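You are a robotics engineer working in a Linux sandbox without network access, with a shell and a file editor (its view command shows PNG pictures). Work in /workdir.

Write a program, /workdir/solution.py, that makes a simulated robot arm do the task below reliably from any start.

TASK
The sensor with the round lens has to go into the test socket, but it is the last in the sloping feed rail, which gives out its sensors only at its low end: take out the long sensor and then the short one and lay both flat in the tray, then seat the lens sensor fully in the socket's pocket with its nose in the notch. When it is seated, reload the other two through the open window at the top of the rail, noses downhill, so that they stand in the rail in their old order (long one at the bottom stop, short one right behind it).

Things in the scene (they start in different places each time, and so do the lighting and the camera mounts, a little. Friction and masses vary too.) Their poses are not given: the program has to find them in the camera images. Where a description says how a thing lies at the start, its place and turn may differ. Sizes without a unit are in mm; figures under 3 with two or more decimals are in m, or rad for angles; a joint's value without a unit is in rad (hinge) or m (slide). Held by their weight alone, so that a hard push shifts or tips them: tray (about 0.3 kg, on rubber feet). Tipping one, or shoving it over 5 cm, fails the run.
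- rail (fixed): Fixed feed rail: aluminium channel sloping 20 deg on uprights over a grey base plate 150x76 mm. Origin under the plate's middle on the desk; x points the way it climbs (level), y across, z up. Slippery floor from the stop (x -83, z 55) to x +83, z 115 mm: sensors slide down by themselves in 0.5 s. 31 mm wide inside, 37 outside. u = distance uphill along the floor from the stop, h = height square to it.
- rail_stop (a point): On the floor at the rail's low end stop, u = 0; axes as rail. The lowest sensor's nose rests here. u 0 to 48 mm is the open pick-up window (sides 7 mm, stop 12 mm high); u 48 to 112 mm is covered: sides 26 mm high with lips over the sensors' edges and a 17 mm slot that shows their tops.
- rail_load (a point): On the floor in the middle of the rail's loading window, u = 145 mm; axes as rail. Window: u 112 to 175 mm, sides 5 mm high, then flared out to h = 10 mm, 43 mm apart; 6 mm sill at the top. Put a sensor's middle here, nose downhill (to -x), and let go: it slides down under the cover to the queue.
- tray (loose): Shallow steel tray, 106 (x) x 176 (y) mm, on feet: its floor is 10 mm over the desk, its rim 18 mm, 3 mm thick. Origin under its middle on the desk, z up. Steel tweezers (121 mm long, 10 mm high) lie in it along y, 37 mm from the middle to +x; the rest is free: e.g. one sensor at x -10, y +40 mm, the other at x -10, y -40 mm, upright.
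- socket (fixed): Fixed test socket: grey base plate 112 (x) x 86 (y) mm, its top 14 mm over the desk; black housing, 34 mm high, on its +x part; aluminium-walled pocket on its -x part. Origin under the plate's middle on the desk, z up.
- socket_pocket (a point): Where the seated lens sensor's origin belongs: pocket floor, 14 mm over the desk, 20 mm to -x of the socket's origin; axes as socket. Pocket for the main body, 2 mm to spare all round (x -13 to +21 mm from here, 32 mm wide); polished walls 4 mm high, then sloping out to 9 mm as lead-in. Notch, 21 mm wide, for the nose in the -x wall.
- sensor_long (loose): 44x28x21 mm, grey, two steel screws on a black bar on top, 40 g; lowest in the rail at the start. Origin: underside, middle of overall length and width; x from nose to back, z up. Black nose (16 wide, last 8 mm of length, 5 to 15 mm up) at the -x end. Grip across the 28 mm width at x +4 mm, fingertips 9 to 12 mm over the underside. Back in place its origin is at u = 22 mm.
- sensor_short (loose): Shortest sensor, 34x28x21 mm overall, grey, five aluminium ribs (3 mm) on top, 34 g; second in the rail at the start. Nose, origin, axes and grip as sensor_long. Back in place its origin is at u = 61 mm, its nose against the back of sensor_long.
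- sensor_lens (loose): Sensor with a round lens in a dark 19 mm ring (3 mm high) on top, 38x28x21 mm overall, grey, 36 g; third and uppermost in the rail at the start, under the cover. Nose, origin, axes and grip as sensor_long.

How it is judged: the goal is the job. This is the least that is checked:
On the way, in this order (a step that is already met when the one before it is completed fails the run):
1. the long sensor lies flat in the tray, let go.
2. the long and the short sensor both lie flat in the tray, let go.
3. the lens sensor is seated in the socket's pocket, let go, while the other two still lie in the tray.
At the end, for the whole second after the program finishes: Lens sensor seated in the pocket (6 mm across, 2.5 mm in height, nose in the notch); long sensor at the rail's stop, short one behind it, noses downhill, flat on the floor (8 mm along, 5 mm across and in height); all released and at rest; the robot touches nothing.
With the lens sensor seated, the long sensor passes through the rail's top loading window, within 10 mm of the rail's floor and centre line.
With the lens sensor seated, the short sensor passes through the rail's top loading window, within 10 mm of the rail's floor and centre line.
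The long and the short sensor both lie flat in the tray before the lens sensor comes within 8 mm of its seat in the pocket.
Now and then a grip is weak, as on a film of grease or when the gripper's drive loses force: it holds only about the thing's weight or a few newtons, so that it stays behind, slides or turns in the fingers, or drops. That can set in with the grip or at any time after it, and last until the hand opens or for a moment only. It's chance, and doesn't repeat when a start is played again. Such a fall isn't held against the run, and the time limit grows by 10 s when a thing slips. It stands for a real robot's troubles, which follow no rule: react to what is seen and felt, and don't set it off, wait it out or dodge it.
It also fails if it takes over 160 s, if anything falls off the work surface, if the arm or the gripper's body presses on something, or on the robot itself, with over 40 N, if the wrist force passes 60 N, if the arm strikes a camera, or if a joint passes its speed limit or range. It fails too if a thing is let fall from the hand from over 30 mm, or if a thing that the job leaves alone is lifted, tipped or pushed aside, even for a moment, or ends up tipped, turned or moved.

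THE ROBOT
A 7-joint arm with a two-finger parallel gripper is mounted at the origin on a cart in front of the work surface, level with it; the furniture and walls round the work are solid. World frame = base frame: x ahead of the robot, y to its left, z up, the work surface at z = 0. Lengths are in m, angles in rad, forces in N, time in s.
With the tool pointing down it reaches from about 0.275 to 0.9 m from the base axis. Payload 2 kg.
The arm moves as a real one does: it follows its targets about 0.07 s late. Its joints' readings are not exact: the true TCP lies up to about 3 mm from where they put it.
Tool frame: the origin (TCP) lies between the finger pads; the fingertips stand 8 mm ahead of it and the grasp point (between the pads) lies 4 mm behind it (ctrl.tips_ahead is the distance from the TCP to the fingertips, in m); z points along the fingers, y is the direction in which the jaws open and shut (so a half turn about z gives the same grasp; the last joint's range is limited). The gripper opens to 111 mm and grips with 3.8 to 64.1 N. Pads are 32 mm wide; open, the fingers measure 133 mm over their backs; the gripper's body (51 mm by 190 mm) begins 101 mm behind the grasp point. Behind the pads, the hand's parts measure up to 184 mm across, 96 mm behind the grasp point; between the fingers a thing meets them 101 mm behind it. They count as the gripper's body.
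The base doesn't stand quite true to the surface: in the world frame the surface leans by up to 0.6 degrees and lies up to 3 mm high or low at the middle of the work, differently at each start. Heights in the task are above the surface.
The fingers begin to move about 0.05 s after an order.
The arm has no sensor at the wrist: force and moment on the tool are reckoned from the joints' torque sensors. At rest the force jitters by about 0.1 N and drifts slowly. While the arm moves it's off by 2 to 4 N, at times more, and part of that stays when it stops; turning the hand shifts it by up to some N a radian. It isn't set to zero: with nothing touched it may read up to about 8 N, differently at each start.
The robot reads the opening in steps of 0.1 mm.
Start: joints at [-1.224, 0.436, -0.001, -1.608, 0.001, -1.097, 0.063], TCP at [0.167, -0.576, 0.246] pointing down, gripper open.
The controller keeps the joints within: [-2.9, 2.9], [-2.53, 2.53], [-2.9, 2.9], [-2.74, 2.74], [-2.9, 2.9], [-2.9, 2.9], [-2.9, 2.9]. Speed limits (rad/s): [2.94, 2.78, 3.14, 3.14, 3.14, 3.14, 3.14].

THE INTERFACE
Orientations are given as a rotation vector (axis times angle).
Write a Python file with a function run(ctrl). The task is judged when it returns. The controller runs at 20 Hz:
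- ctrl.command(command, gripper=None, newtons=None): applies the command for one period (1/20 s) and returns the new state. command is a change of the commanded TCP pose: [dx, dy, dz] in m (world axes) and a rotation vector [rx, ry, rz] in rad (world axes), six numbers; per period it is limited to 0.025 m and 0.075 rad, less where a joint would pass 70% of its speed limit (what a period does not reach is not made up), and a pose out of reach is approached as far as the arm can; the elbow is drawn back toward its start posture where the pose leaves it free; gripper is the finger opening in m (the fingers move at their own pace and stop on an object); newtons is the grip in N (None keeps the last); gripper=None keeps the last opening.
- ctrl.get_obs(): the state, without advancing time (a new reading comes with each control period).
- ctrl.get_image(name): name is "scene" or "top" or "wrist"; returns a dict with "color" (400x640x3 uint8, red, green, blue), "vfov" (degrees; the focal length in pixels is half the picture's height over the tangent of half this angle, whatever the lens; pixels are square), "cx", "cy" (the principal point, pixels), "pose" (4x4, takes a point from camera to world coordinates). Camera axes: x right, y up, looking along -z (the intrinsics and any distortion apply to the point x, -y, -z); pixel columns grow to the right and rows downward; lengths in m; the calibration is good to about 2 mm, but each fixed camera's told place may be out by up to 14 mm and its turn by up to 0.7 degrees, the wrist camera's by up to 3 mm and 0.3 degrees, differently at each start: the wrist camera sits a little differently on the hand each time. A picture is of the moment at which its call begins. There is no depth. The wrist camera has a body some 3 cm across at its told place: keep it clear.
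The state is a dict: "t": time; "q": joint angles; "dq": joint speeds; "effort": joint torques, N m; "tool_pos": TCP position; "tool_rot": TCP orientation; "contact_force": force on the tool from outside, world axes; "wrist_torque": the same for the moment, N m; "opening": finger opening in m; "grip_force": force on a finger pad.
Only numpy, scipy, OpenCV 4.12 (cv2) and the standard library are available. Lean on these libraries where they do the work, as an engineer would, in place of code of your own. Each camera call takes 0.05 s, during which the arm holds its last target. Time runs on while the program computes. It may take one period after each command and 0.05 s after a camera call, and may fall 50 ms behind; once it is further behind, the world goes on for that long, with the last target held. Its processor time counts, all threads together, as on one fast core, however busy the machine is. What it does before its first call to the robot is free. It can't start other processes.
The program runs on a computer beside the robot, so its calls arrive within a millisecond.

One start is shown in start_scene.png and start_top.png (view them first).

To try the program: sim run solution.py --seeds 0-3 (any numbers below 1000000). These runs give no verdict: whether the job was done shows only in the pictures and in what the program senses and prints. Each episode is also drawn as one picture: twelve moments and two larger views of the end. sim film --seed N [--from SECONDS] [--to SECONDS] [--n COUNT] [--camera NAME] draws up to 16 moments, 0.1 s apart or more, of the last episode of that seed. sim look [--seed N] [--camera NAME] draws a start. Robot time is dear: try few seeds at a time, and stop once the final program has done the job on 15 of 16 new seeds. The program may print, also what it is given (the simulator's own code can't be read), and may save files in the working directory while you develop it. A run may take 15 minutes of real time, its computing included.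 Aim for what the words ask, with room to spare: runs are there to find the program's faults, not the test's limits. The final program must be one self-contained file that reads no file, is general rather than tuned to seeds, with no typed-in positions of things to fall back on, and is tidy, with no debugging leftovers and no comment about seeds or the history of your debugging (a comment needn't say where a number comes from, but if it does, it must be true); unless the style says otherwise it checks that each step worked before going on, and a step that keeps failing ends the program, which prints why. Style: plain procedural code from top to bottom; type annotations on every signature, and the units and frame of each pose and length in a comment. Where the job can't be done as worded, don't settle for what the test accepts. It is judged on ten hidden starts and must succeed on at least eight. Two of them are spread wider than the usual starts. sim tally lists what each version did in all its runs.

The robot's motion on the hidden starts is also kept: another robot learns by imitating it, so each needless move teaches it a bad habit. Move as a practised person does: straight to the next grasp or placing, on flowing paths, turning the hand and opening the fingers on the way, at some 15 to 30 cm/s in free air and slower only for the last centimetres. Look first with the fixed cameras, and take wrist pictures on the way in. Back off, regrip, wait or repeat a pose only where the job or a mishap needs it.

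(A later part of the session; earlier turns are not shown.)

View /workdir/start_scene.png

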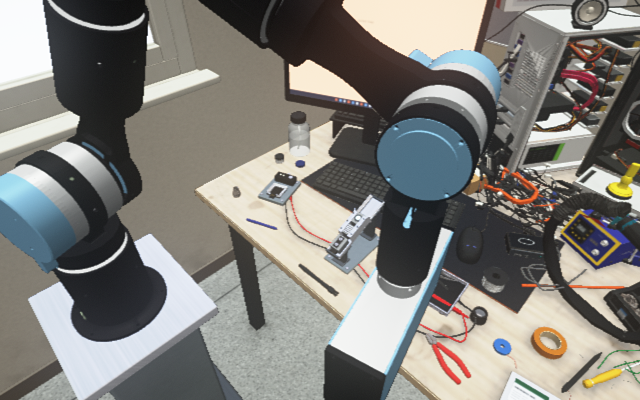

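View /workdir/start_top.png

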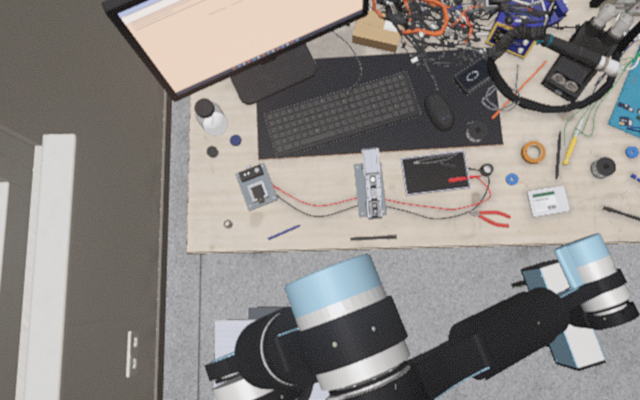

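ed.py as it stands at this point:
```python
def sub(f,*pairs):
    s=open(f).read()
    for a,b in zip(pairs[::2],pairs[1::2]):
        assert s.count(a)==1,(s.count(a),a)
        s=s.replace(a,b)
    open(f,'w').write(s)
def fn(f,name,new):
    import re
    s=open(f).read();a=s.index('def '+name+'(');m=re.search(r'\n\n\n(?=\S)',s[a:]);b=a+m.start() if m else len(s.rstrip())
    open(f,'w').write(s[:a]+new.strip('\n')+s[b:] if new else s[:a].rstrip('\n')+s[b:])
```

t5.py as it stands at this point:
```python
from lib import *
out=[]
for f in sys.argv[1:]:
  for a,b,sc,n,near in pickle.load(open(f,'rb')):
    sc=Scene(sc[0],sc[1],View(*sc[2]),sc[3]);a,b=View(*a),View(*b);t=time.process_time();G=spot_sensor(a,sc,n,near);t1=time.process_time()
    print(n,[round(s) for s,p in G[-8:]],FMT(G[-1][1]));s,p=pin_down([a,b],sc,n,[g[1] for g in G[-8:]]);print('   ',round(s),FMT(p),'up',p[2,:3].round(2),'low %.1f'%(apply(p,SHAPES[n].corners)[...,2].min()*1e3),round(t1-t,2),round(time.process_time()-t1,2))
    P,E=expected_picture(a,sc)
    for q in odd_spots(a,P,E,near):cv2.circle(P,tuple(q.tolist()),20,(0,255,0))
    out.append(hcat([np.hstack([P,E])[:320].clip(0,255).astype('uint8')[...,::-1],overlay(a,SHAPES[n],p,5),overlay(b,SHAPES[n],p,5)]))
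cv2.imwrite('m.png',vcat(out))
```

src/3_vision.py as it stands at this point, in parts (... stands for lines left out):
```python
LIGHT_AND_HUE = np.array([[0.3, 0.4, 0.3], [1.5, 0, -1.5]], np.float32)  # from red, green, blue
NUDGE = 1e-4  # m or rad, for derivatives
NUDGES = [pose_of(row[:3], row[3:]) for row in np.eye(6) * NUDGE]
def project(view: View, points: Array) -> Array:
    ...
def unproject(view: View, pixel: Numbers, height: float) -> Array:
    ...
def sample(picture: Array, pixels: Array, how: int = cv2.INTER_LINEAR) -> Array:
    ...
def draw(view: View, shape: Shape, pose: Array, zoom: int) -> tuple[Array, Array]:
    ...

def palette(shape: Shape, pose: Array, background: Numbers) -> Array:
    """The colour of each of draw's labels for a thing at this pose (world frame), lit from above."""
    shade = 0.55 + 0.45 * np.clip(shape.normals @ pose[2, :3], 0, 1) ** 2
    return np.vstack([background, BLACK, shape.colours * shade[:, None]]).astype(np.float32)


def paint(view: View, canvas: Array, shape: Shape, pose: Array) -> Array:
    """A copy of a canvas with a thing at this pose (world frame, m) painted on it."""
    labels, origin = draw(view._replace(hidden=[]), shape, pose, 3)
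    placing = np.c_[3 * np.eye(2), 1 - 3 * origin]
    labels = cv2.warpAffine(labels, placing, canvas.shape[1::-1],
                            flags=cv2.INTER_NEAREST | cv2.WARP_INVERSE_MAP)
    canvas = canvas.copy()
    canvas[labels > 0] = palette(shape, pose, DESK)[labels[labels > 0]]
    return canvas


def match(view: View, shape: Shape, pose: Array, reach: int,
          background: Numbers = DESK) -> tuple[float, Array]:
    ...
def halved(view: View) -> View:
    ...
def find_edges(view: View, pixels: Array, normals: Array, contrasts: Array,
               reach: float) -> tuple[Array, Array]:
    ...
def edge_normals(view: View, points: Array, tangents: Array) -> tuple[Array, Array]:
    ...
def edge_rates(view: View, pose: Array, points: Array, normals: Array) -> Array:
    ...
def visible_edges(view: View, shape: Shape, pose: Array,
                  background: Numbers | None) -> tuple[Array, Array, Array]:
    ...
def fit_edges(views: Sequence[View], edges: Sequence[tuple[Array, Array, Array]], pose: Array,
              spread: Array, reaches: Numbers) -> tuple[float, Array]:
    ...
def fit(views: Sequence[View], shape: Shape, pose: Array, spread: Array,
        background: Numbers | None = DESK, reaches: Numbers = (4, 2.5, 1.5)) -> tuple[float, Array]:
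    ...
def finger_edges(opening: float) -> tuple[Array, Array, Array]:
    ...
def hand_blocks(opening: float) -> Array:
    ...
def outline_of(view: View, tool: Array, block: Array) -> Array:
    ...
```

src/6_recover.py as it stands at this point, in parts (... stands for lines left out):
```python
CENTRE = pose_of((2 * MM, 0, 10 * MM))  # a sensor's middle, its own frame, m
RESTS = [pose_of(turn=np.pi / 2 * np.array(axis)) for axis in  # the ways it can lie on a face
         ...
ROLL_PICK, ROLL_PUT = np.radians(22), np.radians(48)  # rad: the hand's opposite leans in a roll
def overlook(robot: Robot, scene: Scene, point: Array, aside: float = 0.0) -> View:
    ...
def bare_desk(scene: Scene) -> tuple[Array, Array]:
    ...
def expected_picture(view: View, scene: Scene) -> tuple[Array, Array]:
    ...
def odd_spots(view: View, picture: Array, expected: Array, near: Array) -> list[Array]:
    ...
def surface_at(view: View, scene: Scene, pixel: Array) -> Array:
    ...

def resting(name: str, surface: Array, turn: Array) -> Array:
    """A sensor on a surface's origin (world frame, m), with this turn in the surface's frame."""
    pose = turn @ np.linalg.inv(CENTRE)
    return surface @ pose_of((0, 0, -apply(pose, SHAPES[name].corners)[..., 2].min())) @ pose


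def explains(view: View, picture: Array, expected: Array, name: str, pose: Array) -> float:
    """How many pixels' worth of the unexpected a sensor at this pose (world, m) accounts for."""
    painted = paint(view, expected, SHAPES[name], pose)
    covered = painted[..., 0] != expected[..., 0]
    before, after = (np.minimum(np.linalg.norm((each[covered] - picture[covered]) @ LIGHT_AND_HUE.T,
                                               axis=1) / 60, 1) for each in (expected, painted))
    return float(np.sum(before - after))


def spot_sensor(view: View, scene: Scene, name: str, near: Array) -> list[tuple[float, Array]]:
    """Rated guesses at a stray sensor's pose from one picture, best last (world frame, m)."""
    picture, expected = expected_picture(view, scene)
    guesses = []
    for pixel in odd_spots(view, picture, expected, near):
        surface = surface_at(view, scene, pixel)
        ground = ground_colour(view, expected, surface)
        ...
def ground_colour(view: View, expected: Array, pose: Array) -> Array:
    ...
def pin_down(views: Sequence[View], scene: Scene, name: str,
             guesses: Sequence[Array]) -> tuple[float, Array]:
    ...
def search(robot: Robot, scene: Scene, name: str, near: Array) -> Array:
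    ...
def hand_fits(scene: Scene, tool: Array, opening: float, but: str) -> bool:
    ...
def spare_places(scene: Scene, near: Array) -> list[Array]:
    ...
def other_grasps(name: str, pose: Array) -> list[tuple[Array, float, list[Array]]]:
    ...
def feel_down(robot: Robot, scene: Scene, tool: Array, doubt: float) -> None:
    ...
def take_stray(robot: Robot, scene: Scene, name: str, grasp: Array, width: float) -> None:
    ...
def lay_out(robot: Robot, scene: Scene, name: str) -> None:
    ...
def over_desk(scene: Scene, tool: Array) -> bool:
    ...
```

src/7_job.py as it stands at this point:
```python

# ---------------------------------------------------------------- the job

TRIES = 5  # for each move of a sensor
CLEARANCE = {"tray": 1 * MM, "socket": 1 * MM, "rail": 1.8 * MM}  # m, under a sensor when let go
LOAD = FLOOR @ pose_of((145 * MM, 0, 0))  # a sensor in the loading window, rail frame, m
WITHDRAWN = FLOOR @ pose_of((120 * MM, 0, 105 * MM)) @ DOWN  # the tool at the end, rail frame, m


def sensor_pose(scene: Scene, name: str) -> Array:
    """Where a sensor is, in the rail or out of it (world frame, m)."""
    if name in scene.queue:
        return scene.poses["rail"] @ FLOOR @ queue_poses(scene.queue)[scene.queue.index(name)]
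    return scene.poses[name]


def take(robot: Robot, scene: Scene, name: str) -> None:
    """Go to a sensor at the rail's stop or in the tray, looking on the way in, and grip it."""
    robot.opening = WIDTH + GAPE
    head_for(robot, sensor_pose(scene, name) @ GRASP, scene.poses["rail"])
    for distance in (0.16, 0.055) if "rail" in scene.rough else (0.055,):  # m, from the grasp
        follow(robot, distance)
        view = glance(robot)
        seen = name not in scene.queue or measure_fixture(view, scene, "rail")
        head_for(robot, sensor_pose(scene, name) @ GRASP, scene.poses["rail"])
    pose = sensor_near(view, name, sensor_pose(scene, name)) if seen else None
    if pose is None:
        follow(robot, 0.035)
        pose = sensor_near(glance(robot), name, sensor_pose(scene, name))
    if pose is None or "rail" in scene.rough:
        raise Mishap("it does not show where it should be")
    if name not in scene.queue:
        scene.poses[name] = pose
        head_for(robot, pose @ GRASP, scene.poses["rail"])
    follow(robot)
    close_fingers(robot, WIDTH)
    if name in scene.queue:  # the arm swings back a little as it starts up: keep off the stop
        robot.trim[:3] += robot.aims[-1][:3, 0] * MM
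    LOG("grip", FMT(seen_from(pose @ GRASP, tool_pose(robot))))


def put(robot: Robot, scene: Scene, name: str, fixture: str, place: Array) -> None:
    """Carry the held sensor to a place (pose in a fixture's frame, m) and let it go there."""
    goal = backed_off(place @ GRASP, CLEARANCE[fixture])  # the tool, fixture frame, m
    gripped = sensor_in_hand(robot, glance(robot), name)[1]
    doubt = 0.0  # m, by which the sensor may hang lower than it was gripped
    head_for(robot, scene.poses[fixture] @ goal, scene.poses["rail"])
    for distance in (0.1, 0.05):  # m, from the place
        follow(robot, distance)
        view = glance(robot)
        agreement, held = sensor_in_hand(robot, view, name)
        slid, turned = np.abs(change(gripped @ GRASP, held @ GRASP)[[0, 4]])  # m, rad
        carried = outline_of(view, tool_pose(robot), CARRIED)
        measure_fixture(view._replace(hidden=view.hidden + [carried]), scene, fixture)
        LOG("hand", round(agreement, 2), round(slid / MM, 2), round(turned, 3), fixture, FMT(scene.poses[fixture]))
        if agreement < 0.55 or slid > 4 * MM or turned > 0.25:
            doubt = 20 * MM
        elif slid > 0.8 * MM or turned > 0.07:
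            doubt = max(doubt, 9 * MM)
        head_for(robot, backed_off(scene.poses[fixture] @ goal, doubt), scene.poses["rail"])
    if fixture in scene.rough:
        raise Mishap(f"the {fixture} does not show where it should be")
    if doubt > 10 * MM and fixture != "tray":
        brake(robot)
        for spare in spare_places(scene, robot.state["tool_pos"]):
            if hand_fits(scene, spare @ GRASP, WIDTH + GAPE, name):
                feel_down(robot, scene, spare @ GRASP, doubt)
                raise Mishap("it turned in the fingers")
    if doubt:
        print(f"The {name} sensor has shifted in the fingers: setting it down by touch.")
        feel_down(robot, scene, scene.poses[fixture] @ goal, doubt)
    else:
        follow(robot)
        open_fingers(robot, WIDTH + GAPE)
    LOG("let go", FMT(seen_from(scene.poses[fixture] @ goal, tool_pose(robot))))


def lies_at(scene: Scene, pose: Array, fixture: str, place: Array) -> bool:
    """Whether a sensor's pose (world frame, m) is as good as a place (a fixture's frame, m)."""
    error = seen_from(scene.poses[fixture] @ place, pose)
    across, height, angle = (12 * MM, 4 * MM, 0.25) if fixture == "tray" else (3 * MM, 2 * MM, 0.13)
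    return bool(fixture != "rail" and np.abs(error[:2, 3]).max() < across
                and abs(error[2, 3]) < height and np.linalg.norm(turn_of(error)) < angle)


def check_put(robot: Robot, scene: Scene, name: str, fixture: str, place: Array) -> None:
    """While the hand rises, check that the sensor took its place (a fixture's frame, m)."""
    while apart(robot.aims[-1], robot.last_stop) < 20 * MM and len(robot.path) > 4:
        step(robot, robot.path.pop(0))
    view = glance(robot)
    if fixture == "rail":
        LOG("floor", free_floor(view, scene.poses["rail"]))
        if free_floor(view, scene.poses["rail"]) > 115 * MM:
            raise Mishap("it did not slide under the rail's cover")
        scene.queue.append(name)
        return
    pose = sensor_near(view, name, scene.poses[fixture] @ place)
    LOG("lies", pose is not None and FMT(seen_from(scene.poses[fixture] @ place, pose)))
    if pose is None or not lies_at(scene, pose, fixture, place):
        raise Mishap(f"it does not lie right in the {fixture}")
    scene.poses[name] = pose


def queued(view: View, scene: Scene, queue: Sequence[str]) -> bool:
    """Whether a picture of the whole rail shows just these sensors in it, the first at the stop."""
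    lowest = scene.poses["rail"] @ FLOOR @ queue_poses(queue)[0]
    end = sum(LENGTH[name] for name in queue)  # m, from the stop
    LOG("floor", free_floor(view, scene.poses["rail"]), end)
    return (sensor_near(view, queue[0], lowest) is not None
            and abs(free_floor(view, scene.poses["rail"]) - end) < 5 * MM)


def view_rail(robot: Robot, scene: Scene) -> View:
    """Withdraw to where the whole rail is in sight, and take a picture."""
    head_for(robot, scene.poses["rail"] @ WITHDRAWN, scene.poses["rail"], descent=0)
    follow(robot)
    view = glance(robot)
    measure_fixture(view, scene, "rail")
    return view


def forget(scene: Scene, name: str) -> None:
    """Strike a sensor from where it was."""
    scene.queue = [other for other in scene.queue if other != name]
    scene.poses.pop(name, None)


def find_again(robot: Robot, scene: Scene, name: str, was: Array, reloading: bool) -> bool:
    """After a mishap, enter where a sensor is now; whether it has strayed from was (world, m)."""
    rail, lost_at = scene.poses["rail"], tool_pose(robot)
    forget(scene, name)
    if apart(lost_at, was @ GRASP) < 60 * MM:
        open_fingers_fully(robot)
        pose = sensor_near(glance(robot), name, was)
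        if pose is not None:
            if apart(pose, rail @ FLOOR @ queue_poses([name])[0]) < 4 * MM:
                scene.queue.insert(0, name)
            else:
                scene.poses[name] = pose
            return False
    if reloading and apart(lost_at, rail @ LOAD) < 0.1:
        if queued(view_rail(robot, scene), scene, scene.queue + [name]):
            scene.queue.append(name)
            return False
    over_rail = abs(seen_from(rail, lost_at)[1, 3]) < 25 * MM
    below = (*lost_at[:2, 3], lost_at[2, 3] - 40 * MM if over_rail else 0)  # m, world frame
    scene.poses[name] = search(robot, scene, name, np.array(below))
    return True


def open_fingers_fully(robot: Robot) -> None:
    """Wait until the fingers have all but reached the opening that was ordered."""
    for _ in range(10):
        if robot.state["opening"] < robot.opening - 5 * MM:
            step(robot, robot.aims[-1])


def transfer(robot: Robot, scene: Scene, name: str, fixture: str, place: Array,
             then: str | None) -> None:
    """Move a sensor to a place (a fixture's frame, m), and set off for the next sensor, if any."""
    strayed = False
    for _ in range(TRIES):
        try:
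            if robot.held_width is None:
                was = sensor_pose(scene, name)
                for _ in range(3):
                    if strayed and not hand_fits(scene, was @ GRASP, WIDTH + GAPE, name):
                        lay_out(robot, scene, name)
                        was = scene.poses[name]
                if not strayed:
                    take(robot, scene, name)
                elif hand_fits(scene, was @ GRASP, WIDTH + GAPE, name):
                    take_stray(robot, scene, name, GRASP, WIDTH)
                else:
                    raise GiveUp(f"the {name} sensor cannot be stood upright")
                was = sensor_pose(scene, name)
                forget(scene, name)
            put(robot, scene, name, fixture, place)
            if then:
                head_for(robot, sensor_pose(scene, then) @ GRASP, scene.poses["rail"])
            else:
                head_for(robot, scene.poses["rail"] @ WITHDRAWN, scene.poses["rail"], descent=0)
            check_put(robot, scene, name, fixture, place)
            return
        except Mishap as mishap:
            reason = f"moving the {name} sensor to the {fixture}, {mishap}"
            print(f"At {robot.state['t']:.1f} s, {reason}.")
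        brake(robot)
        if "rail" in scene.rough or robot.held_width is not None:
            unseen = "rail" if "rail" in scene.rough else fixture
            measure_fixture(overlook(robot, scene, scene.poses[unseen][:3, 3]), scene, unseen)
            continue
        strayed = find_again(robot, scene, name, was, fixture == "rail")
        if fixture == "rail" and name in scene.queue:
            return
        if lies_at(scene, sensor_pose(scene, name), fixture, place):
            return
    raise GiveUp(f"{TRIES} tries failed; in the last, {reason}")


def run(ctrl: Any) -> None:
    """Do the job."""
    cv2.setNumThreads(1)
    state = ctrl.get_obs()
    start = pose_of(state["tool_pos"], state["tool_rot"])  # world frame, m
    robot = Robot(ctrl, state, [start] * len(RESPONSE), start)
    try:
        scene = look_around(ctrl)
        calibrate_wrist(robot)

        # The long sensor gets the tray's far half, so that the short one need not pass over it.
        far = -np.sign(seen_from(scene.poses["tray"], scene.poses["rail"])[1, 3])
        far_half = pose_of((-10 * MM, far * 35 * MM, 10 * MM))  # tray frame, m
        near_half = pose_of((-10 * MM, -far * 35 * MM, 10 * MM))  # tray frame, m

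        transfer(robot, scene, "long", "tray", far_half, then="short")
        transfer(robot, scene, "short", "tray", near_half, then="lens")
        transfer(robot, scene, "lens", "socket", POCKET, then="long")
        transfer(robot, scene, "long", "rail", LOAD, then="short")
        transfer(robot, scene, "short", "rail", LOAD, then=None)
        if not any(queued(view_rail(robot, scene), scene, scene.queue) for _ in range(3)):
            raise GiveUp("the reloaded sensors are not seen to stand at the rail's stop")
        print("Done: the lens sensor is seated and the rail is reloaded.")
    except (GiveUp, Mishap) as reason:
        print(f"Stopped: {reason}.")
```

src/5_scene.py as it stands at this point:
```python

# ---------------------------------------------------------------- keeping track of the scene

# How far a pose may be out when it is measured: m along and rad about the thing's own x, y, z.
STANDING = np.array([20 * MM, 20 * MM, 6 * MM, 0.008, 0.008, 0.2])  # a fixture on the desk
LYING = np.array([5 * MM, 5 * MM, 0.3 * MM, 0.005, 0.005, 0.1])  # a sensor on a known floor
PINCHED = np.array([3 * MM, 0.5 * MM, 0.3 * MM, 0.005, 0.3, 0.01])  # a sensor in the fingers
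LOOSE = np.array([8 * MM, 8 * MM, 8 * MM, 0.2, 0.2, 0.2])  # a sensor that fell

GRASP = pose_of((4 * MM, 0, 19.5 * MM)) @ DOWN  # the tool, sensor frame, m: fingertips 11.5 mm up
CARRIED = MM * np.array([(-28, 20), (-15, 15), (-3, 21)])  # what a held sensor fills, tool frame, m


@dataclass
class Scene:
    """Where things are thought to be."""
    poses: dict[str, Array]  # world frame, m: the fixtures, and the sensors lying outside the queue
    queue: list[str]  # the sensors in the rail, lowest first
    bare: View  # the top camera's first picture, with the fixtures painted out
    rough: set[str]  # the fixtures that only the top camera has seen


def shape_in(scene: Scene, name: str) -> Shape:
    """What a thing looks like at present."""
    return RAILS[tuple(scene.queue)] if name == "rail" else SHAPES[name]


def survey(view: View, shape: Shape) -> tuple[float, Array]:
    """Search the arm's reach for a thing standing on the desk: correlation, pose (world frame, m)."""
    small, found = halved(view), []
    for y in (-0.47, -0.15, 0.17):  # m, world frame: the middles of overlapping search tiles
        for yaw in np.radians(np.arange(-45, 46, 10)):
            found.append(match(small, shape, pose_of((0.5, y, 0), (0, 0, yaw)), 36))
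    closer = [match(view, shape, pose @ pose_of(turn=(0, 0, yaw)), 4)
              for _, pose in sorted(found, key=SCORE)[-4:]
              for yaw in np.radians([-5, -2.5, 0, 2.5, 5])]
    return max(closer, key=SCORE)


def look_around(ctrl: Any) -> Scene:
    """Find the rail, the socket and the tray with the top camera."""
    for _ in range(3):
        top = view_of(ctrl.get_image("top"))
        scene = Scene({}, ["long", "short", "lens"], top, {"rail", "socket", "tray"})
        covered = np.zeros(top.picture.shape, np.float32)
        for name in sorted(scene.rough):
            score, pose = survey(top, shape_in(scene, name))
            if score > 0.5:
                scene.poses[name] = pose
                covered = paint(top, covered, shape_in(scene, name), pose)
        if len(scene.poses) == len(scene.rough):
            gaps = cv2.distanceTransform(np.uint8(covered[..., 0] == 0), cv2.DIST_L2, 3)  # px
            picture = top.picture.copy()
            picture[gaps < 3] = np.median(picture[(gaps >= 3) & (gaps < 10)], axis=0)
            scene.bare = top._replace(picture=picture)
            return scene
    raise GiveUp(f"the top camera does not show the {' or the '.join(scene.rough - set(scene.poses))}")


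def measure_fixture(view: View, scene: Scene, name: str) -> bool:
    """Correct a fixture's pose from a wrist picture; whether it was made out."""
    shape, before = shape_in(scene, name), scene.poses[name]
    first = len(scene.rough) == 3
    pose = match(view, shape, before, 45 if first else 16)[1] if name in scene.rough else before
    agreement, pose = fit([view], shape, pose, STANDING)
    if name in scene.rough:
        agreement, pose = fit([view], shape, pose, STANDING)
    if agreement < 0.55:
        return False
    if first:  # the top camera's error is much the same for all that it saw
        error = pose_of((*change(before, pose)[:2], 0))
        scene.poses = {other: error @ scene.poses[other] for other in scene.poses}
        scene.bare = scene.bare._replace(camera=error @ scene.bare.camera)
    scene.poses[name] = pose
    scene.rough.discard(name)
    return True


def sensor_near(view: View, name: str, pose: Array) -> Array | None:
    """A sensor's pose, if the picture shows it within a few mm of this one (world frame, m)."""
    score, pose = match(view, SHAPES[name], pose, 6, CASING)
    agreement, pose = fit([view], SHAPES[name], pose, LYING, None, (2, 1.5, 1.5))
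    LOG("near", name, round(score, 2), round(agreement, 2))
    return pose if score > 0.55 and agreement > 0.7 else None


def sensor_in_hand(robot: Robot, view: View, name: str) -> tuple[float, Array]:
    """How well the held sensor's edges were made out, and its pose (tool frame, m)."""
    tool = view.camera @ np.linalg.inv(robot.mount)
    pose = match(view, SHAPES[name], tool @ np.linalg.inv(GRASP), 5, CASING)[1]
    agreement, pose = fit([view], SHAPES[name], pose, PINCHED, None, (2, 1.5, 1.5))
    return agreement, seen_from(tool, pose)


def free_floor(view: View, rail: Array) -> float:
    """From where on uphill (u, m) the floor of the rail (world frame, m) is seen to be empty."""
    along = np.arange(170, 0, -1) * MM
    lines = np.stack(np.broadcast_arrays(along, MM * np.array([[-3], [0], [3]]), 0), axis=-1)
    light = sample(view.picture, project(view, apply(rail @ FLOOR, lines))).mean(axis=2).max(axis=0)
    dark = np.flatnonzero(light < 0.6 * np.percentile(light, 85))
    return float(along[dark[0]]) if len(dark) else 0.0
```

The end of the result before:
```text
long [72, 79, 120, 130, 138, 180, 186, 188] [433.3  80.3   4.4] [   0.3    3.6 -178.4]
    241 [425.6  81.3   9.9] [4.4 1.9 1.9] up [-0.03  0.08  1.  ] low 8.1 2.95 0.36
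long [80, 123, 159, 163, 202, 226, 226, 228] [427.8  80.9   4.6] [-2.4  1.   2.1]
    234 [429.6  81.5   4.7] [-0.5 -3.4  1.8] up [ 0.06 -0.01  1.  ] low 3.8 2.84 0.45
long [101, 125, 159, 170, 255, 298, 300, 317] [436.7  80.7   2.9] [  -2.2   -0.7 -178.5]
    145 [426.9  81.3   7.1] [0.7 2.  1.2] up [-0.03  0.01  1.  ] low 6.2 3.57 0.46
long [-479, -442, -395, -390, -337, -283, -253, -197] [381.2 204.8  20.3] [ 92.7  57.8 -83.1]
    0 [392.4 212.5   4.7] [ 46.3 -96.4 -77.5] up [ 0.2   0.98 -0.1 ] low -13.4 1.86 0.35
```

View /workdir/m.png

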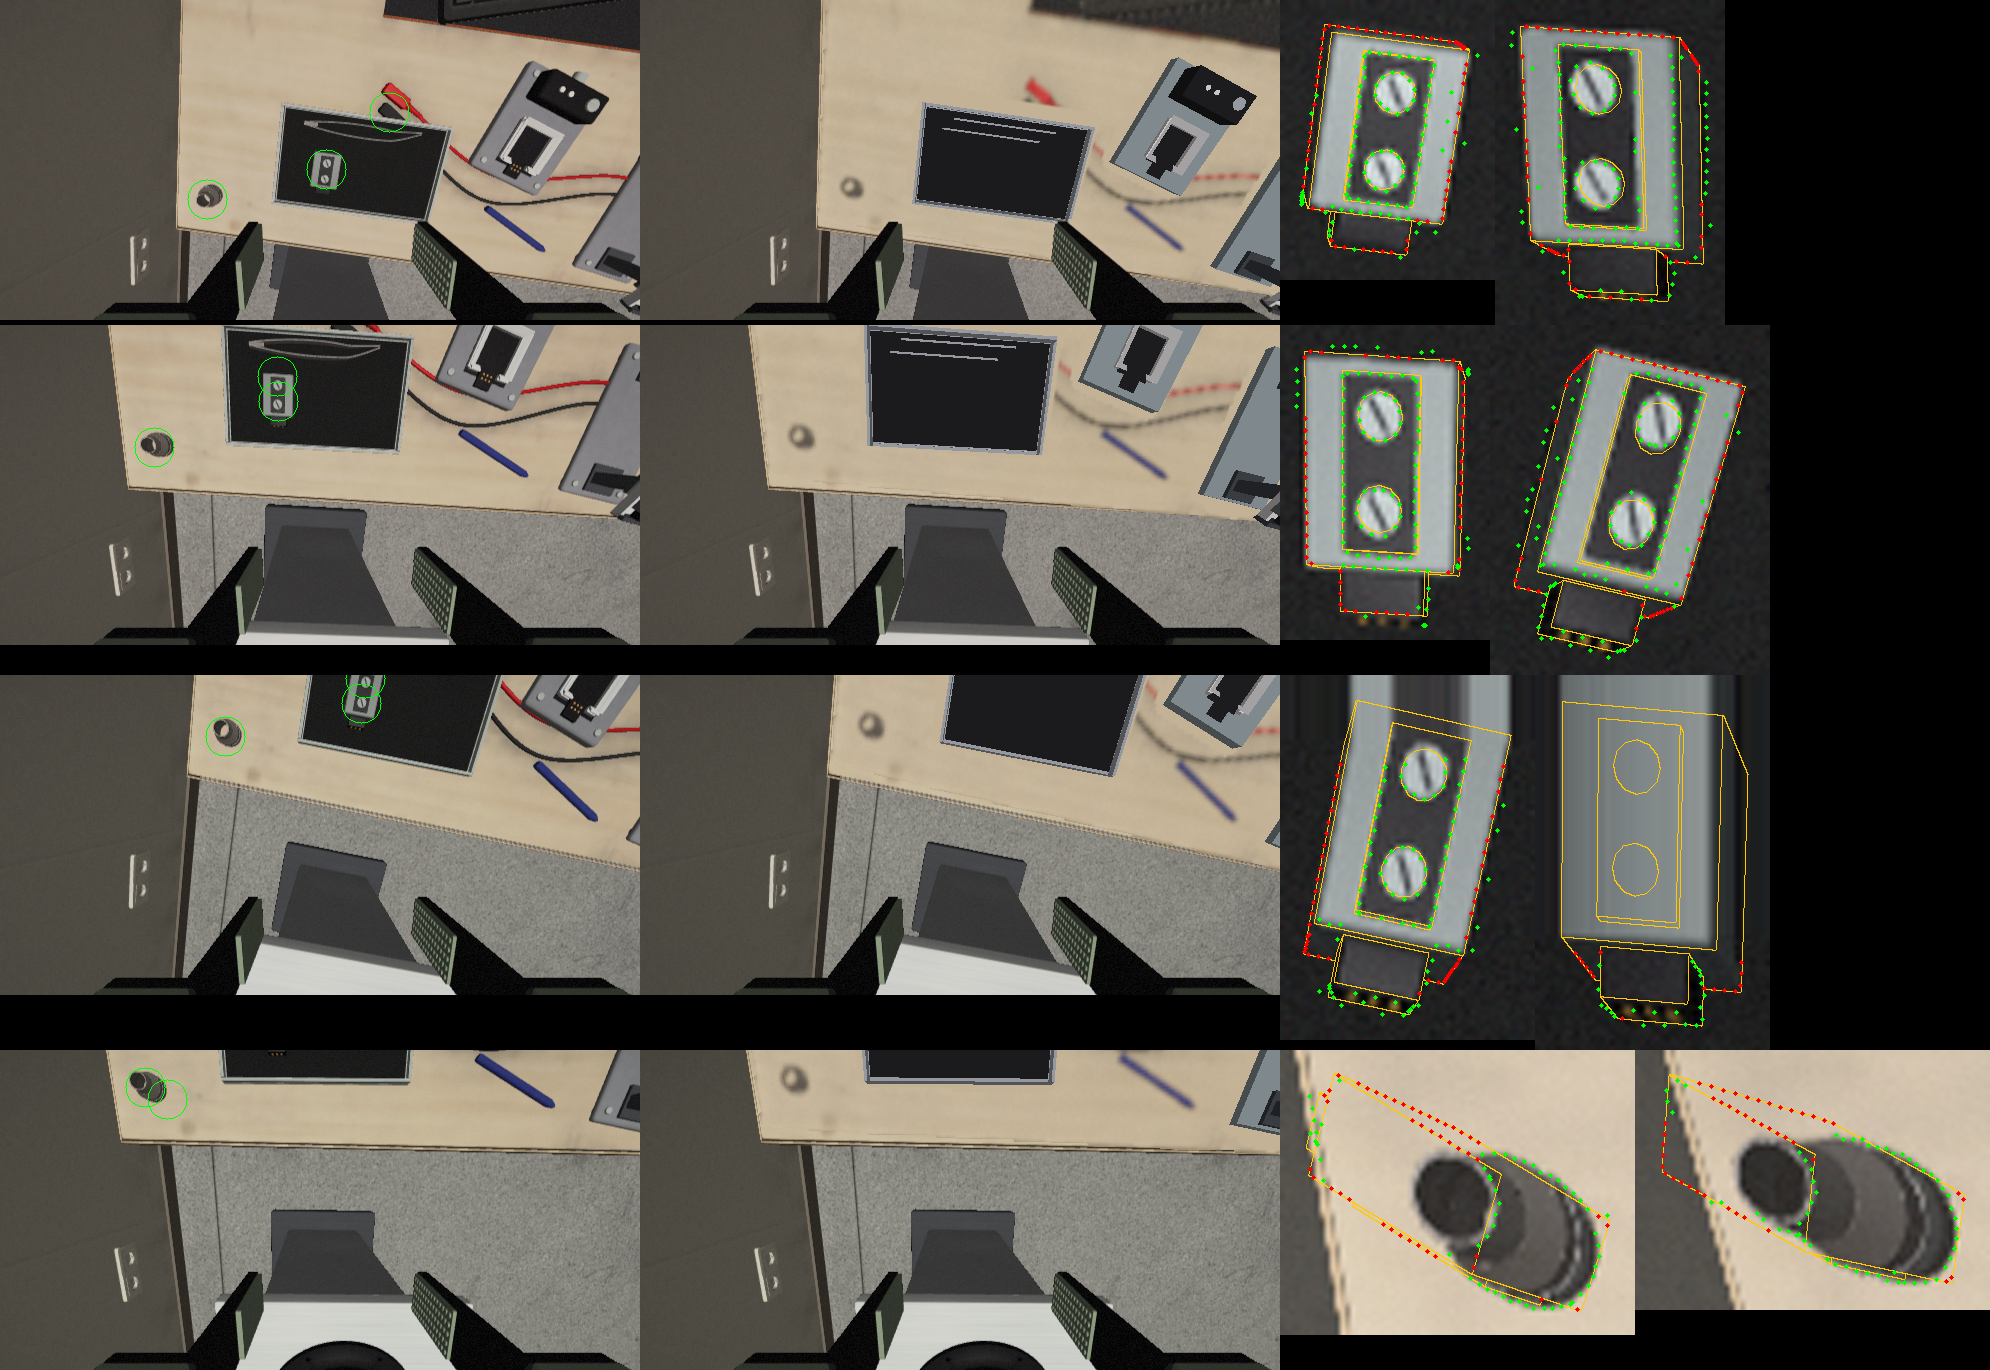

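```bash
cd /workdir; python3 - <<'E'
from ed import *
sub('src/3_vision.py','''def paint(view: View, canvas: Array, shape: Shape, pose: Array) -> Array:
    """A copy of a canvas with a thing at this pose (world frame, m) painted on it."""''','''def paint(view: View, canvas: Array, shape: Shape, pose: Array, glare: float = 0.0) -> Array:
    """A copy of a canvas with a thing at this pose (world frame, m) on it; glare lightens its top."""''',
'''    canvas = canvas.copy()
    canvas[labels > 0] = palette(shape, pose, DESK)[labels[labels > 0]]''','''    colours = palette(shape, pose, DESK)
    colours[2:][shape.normals @ pose[2, :3] > 0.8] += glare
    canvas = canvas.copy()
    canvas[labels > 0] = colours[labels[labels > 0]]''')
fn('src/6_recover.py','explains','''
def explains(view: View, picture: Array, expected: Array, name: str, pose: Array) -> float:
    """How many pixels' worth of the unexpected a sensor at this pose (world, m) accounts for."""
    corner = project(view, (pose @ CENTRE)[:3, 3]).round() - 50  # px, of a window round it
    picture, expected = (sample(each, corner + np.indices((100, 100)).T) for each in (picture, expected))
    window = view._replace(centre=view.centre - corner)
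    paintings = [paint(window, expected, SHAPES[name], pose, glare) for glare in (-15, 5, 25, 50)]
    gaps = np.linalg.norm((np.array([expected] + paintings) - picture) @ LIGHT_AND_HUE.T, axis=3)
    misfits = np.minimum(gaps / 60, 1).sum(axis=(1, 2))
    return float(misfits[0] - misfits[1:].min())
''')
sub('src/7_job.py','''def put(robot: Robot, scene: Scene, name: str, fixture: str, place: Array) -> None:
    """Carry the held sensor to a place (pose in a fixture's frame, m) and let it go there."""
    goal = backed_off(place @ GRASP, CLEARANCE[fixture])  # the tool, fixture frame, m
    gripped = sensor_in_hand(robot, glance(robot), name)[1]
    doubt = 0.0  # m, by which the sensor may hang lower than it was gripped
    head_for(robot, scene.poses[fixture] @ goal, scene.poses["rail"])
''','''def put(robot: Robot, scene: Scene, name: str, fixture: str, place: Array, doubt: float) -> None:
    """Carry the held sensor to a place (pose in a fixture's frame, m) and let it go there.

    doubt: how much lower (m) than usual it may hang in the fingers.
    """
    gripped = sensor_in_hand(robot, glance(robot), name)[1] @ GRASP  # tool frame, m
    head_for(robot, scene.poses[fixture] @ place @ GRASP, scene.poses["rail"])
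''','change(gripped @ GRASP, held @ GRASP)','change(gripped, held @ GRASP)',
'''            doubt = max(doubt, 9 * MM)
''','''            doubt = max(doubt, 9 * MM)
        off_centre = np.clip((held @ GRASP)[0, 3], -2 * MM, 2 * MM)  # m, along the tool's x
        goal = place @ GRASP @ pose_of((-off_centre, 0, -CLEARANCE[fixture]))  # fixture frame, m
''','            put(robot, scene, name, fixture, place)','            put(robot, scene, name, fixture, place, doubt=6 * MM if strayed else 0.0)')
E
export OMP_NUM_THREADS=1 OPENBLAS_NUM_THREADS=1; python3 t5.py data/k_218678521.pkl; cat src/*.py harness.py > dev.py; time sim run dev.py --seeds 12
```

```text
long [117, 136, 199, 213, 220, 397, 401, 421] [425.2  80.9   6.4] [4.3 1.8 1.5]
    417 [425.6  81.3   9.9] [4.4 1.9 1.9] up [-0.03  0.08  1.  ] low 8.1 2.57 0.54
long [222, 231, 239, 244, 372, 499, 515, 595] [427.8  80.9   4.6] [-2.4  1.   2.1]
    505 [429.6  81.5   4.7] [-0.5 -3.4  1.8] up [ 0.06 -0.01  1.  ] low 3.8 3.03 0.34
long [270, 272, 364, 499, 664, 667, 691, 702] [444.1  80.4   3.9] [  29.6   -2.9 -174.5]
    549 [427.6  81.4  26.9] [178.5   1.7  -5.3] up [-0.06  0.02 -1.  ] low 5.0 3.21 0.49
long [-449, -405, -396, -391, -339, -279, -251, -191] [381.2 204.8  20.3] [ 92.7  57.8 -83.1]
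    0 [392.4 212.5   4.7] [ 46.3 -96.4 -77.5] up [ 0.2   0.98 -0.1 ] low -13.4 2.38 0.41
seed 12: ran (29.04 s, 0.64 s of it while the program computed)
  peaks (forces smoothed over 0.04 s; joint_speed as a share of its limit): {'wrist_N': 7.68, 'joint_speed': 0.58}
  printed:
      2.39 near long 0.83 0.99
      3.39 grip [1.1 0.8 1.1] [-0.1  0.1 -0.2]
      5.04 hand 0.99 0.26 0.008 tray [438.4  43.7  -1.5] [-0.1 -0.   1.8]
      5.29 hand 0.99 0.32 0.009 tray [438.3  43.8  -1.8] [ 0.1 -0.1  1.7]
      6.14 let go [-0.2 -0.2  0.8] [-0. -0. -0.]
      6.49 near long 0.8 0.99
      6.49 lies [ 0.1  0.4 -0. ] [ 0.  -0.   0.1]
      7.84 near short 0.33 0.59
      8.04 near short 0.92 0.92
      8.94 grip [0.6 0.2 0.7] [-0.   0.   0.2]
      10.34 hand 0.94 0.15 0.012 tray [438.   42.9   0.3] [-0.  -0.1  1.8]
      10.59 hand 0.94 0.2 0.008 tray [438.1  43.6  -1.2] [-0.1 -0.1  1.7]
      11.44 let go [ 0.3 -0.4  0.7] [ 0.  0. -0.]
      11.79 near short 0.93 0.94
      11.79 lies [ 0.8  0.6 -0. ] [-0.   0.   0.2]
      12.94 near lens 0.17 1.0
      13.09 near lens 0.93 1.0
      14.04 grip [0.7 0.9 0.7] [-0.   0.   0.3]
      15.14 hand 1.0 0.1 0.001 socket [ 502.1 -129.5   -0. ] [ -0.2   0.2 -14.8]
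      15.44 hand 1.0 0.23 0.005 socket [ 502.5 -129.4    0. ] [ -0.    0.1 -14.9]
      16.24 let go [ 0.2 -0.7  1. ] [-0.  -0.  -0.1]
      16.59 near lens 0.9 1.0
      16.59 lies [ 0.5  0.9 -0. ] [-0. -0. -0.]
      17.44 near long 0.35 1.0
      17.64 near long 0.81 0.99
      18.54 grip [-0.  -0.8  0.5] [ 0.   0.  -0.1]
      20.19 hand 0.99 0.16 0.029 rail [ 429.7 -286.9   -0.3] [-0.1 -0.4 -8.4]
      20.39 hand 0.98 0.17 0.034 rail [ 429.5 -286.7    0.9] [ 0.  -0.5 -8.3]
      21.34 let go [0.1 0.6 0.2] [-0.   0.1  0.1]
      21.69 floor 0.052000000000000005
      23.04 near short 0.91 0.89
      23.99 grip [-0.4 -0.1  1.1] [ 0. -0. -0.]
      25.39 hand 0.94 0.18 0.008 rail [ 429.8 -287.    -0.3] [-0.2 -0.5 -8.4]
      25.64 hand 0.94 0.18 0.004 rail [ 429.7 -287.2    0.4] [-0.1 -0.7 -8.2]
      26.54 let go [0.2 0.5 0.3] [-0.   0.1  0.1]
      26.89 floor 0.078
      27.69 floor 0.077 0.078
      27.69 near long 0.64 0.94
    Done: the lens sensor is seated and the rail is reloaded.
    data/r_218858024.pkl
seed 12 drawn, picture: /workdir/pics/film_8_12.png
1 run

real	1m14.286s
user	0m0.031s
sys	0m0.000s
```

```bash
cd /workdir; python3 - <<'E'
from ed import *
sub('src/7_job.py','(0.16, 0.055) if "rail" in scene.rough else (0.055,)','(0.16, 0.05) if "rail" in scene.rough else (0.042,)','follow(robot, 0.035)','follow(robot, 0.028)','(120 * MM, 0, 105 * MM)','(105 * MM, 0, 100 * MM)')
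sub('src/5_scene.py','19.5 * MM','19 * MM','fingertips 11.5 mm','fingertips 11 mm')
E
cat src/*.py harness.py > dev.py; time sim run dev.py --seeds 9,14,18,20 | tee out.txt
```

```text
seed 9: ran (32.25 s, 0.75 s of it while the program computed)
  peaks (forces smoothed over 0.04 s; joint_speed as a share of its limit): {'wrist_N': 17.35, 'joint_speed': 0.42}
  printed:
      2.80 near long 0.8 1.0
      3.75 grip [0.4 0.4 1. ] [-0.   0.  -0.2]
      5.80 hand 0.99 0.25 0.001 tray [506.2  81.2  -4.8] [  0.1   0.2 -10.4]
      6.05 hand 1.0 0.27 0.0 tray [505.9  81.   -5.5] [  0.1   0.2 -10.2]
      6.85 let go [-0.2 -0.7  0.7] [ 0. -0. -0.]
      7.20 near long 0.8 0.99
      7.20 lies [-0.1  0.5 -0. ] [-0.   0.   0.4]
      9.05 near short 0.76 1.0
      10.05 grip [-0.1 -0.1  0.1] [-0.1 -0.   2. ]
      11.85 hand 0.93 0.05 0.017 tray [505.9  80.8  -3.9] [ -0.    0.3 -10.3]
      12.10 hand 0.94 0.04 0.024 tray [505.8  81.   -4.9] [ -0.1   0.3 -10.3]
      12.95 let go [ 0.4 -0.9 -0.4] [ 0.  0. -0.]
      13.30 near short 0.84 0.91
      13.30 lies [-0.6  0.9  0. ] [-0.   0.   0.4]
      14.90 near lens 0.84 0.98
      15.95 grip [-0.2 -0.7  0.5] [-0.  -0.   0.1]
      17.25 hand 1.0 0.08 0.001 socket [ 505.1 -102.1   -3.4] [-0.2  0.5 17.4]
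      17.50 hand 1.0 0.09 0.003 socket [ 505.4 -102.3   -4.1] [-0.1  0.6 17.4]
      18.40 let go [ 0.7 -0.1 -0. ] [-0.   0.1 -0.1]
      18.75 near lens 0.85 1.0
      18.75 lies [-0.5 -0.1 -0. ] [-0.  -0.  -0.2]
      19.75 near long 0.7 1.0
      20.75 grip [-0.2 -0.3  0.7] [-0. -0. -0.]
      22.70 hand 1.0 0.05 0.002 rail [ 511.2 -347.5   -1.9] [-0.3  0.2  8.4]
      22.90 hand 0.99 0.04 0.003 rail [ 510.9 -347.    -1.8] [-0.2  0.1  9.4]
      23.85 let go [ 0.2 -0.   0.5] [ 0.  0. -0.]
      24.20 floor 0.053
      25.90 near short 0.84 0.89
      26.85 grip [-0.  -0.1  0.9] [-0. -0. -0.]
      28.55 hand 0.89 0.13 0.034 rail [ 511.4 -347.5   -1.5] [-0.4  0.1  8.4]
      28.80 hand 0.91 0.22 0.041 rail [ 510.7 -347.8   -1.5] [-0.4  0.2  8.5]
      29.70 let go [1.1 0.6 0.2] [-0.   0.1 -0. ]
      30.05 floor 0.078
      30.90 floor 0.076 0.078
      30.90 near long 0.71 1.0
    Done: the lens sensor is seated and the rail is reloaded.
    data/r_218950106.pkl
seed 14: ran (32.76 s, 3.01 s of it while the program computed)
  peaks (forces smoothed over 0.04 s; joint_speed as a share of its limit): {'wrist_N': 25.03, 'joint_speed': 0.62}
  printed:
      2.83 near long 0.8 1.0
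      3.78 grip [0.8 0.5 1. ] [-0.1  0.  -0.6]
      5.33 hand 0.98 0.45 0.029 tray [469.   35.6  -2. ] [  0.1   0.1 -10.2]
      5.58 hand 0.98 0.44 0.039 tray [469.2  35.9  -2.4] [  0.2  -0.  -10.3]
      6.43 let go [-0.3 -0.6  1. ] [ 0. -0. -0.]
      6.78 near long 0.76 0.93
      6.78 lies [ 0.2  0.8 -0. ] [ 0.  -0.   0.2]
      8.13 near short 0.89 1.0
      9.18 grip [0.3 1.1 0.6] [-0.1  0.  -0. ]
    At 9.5 s, moving the short sensor to the tray, it slipped out of the fingers.
      9.78 near short 0.87 1.0
      9.88 near short 0.88 0.93
      10.88 grip [1.1 1.1 0.4] [-0.   0.  -0.1]
      12.18 hand 0.99 0.26 0.007 tray [468.4  34.9  -1.1] [  0.1   0.1 -10.3]
      12.43 hand 0.98 0.29 0.0 tray [468.6  35.7  -2.2] [ -0.   -0.  -10.3]
      13.28 let go [-0.  -0.6  0.8] [-0.  -0.  -0.1]
      13.63 near short 0.86 0.99
      13.63 lies [-0.1  0.4 -0. ] [ 0.  -0.  -0.1]
      14.73 near lens 0.92 1.0
      15.78 grip [1.  1.4 0.7] [-0.1  0.  -0.2]
      16.73 hand 1.0 0.46 0.039 socket [ 515.1 -372.3   -1.5] [0.  0.1 9.4]
      16.98 hand 1.0 0.45 0.044 socket [ 514.4 -372.3   -0.9] [0.1 0.1 9.4]
      17.88 let go [0.5 0.3 1. ] [-0. -0. -0.]
      18.23 near lens 0.87 0.62
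      18.23 lies False
    At 18.2 s, moving the lens sensor to the socket, it does not lie right in the socket.
      23.57 found 471 [ 497.4 -375.6   12. ] [-8.3 -3.4  9.1] first [ 497.8 -375.7   17.6] [-8.8 -1.   9.4]
    At 28.0 s, moving the lens sensor to the socket, the fingers got no firm grip on it.
      28.06 near lens 0.85 0.97
      28.16 near lens 0.84 0.91
    At 29.4 s, moving the lens sensor to the socket, the fingers got no firm grip on it.
      29.41 near lens 0.85 0.91
      29.51 near lens 0.85 0.85
    At 30.4 s, moving the lens sensor to the socket, the fingers got no firm grip on it.
      30.36 near lens 0.85 0.94
      30.46 near lens 0.85 0.91
    At 31.4 s, moving the lens sensor to the socket, the fingers got no firm grip on it.
      31.41 near lens 0.85 0.97
    Stopped: 5 tries failed; in the last, moving the lens sensor to the socket, the fingers got no firm grip on it.
    data/r_218951770.pkl
seed 18: ran (34.86 s, 0.66 s of it while the program computed)
  peaks (forces smoothed over 0.04 s; joint_speed as a share of its limit): {'wrist_N': 26.34, 'joint_speed': 0.62}
  printed:
      3.96 near long 0.82 0.99
      4.91 grip [1.6 0.  0.9] [ 0.   0.  -0.6]
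      6.81 hand 0.99 0.24 0.006 tray [ 528.7 -242.5   -3.2] [0.1 0.2 6.6]
      7.06 hand 0.98 0.26 0.008 tray [ 527.6 -242.3   -2. ] [0.3 0.1 6.7]
      7.96 let go [ 0.3  0.7 -0.3] [-0.  0.  0.]
      8.31 near long 0.85 1.0
      8.31 lies [-0.1 -0.9  0. ] [ 0.  0. -0.]
      10.06 near short 0.65 0.76
      11.06 grip [ 0.5 -5.5  0.6] [-0.   0.   0.3]
      12.76 hand 1.0 0.01 0.004 tray [ 530.1 -242.    -1.5] [0.5 0.1 6.6]
      13.01 hand 0.99 0.01 0.006 tray [ 529.1 -241.7   -1. ] [ 0.6 -0.   6.6]
      13.86 let go [-0.2  0.7 -0. ] [-0.  0.  0.]
      14.21 near short 0.91 0.94
      14.21 lies [-0.9 -1.1  0. ] [0.  0.  0.1]
      15.71 near lens 0.7 1.0
      16.76 grip [-0.1 -0.8  0.7] [ 0.  -0.1  0.6]
      19.11 hand 1.0 0.0 0.002 socket [ 515.9 -422.8   -1.9] [0.4 0.1 3.8]
      19.41 hand 1.0 0.0 0.01 socket [ 514.6 -421.7   -2.5] [0.5 0.  3.9]
      20.16 let go [ 1.3  0.5 -1.6] [-0.1  0.1 -0.1]
      20.51 near lens 0.92 1.0
      20.51 lies [-1.2 -0.1 -0. ] [ 0.  -0.   0.1]
      21.26 near long 0.78 0.98
      22.26 grip [-0.  -0.4  0.7] [ 0. -0. -0.]
      24.06 hand 1.0 0.25 0.023 rail [541.9 150.6   1.8] [  0.3  -0.4 -11.8]
      24.26 hand 0.99 0.21 0.022 rail [542.3 149.9   1.3] [  0.3  -0.4 -11. ]
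      25.21 let go [-0.6 -1.4  0.3] [ 0.1 -0.  -0.1]
      25.56 floor 0.049
      27.16 near short 0.91 0.93
      28.06 grip [-0.2  0.2  0.9] [-0. -0.  0.]
      29.61 hand 1.0 1.37 0.079 rail [542.2 150.7   1.4] [  0.5  -0.6 -11.8]
      29.81 hand 1.0 1.39 0.077 rail [542.7 150.4   2.5] [  0.6  -0.6 -11.8]
    The short sensor has shifted in the fingers: setting it down by touch.
      32.31 let go [ 0.3 -0.1  1.9] [0. 0. 0.]
      32.66 floor 0.081
      33.51 floor 0.077 0.078
      33.51 near long 0.69 1.0
    Done: the lens sensor is seated and the rail is reloaded.
    data/r_218956498.pkl
seed 20: ran (33.57 s, 0.67 s of it while the program computed)
  peaks (forces smoothed over 0.04 s; joint_speed as a share of its limit): {'wrist_N': 21.02, 'joint_speed': 0.7}
  printed:
      3.92 near long 0.71 1.0
      4.82 grip [ 2.7  1.4 -0.6] [-0.1  0.3  0.5]
      6.72 hand 0.99 0.0 0.004 tray [ 521.8 -203.     0.5] [ 0.2  0.1 -5.2]
      6.97 hand 0.96 0.04 0.006 tray [ 521.2 -203.6    1.1] [ 0.2 -0.1 -5.1]
      7.87 let go [0.4 0.6 0.1] [-0.  0.  0.]
      8.22 near long 0.85 1.0
      8.22 lies [ 0.2 -0.5 -0. ] [ 0.  -0.   0.2]
      9.97 near short 0.72 1.0
      10.97 grip [ 1.  -0.7  0.9] [0.1 0.  0. ]
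      12.67 hand 0.9 0.2 0.014 tray [ 522.8 -202.7    0.3] [ 0.2 -0.1 -5.1]
      12.92 hand 0.91 0.25 0.012 tray [ 522.5 -202.7    1.1] [ 0.2 -0.1 -4.9]
      13.77 let go [0.  0.6 1. ] [-0.  -0.   0.1]
      14.12 near short 0.95 0.94
      14.12 lies [ 1.  -0.4 -0. ] [-0.   0.   0.1]
      15.62 near lens 0.62 1.0
      16.67 grip [ 0.9 -1.7  0.7] [ 0.1  0.  -0.5]
      19.27 hand 0.97 0.53 0.039 socket [ 495.  -448.1   -0.8] [-0.   0.4 20.2]
      19.52 hand 1.0 0.51 0.042 socket [ 494.  -447.6    0.6] [ 0.1  0.5 20.3]
      20.37 let go [-0.3  1.3  0.5] [-0.1  0.   0. ]
      20.72 near lens 0.95 1.0
      20.72 lies [-0.7 -1.5 -0. ] [-0.  -0.  -0.4]
      21.72 near long 0.86 1.0
      22.67 grip [ 0.4 -0.3  0.2] [-0.  0. -0.]
      24.47 hand 0.92 0.05 0.002 rail [455.6 188.9  -2.4] [-0.2 -0.2  1.6]
      24.72 hand 0.93 0.11 0.011 rail [456.3 188.8  -2.2] [-0.1 -0.2  1.7]
      25.42 let go [ 0.3  0.8 -2.7] [-0.  -0.   0.3]
      25.77 floor 0.054
      27.37 near short 0.95 1.0
      28.27 grip [-0.2 -0.   1.3] [ 0.  -0.1  0. ]
      29.82 hand 0.94 0.04 0.007 rail [455.7 189.2  -2.5] [-0.1 -0.3  1.4]
      30.07 hand 0.94 0.09 0.016 rail [456.4 188.8  -1.8] [-0.2 -0.3  1.6]
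      31.02 let go [-0.2 -1.2  0.2] [ 0.1  0.  -0.1]
      31.37 floor 0.078
      32.22 floor 0.077 0.078
      32.22 near long 0.64 1.0
    Done: the lens sensor is seated and the rail is reloaded.
    data/r_218944001.pkl
seed 9 drawn, picture: /workdir/pics/film_12_9.png
seed 14 drawn, picture: /workdir/pics/film_12_14.png
seed 18 drawn, picture: /workdir/pics/film_12_18.png
seed 20 drawn, picture: /workdir/pics/film_12_20.png
4 run

real	1m31.871s
user	0m0.032s
sys	0m0.009s
```

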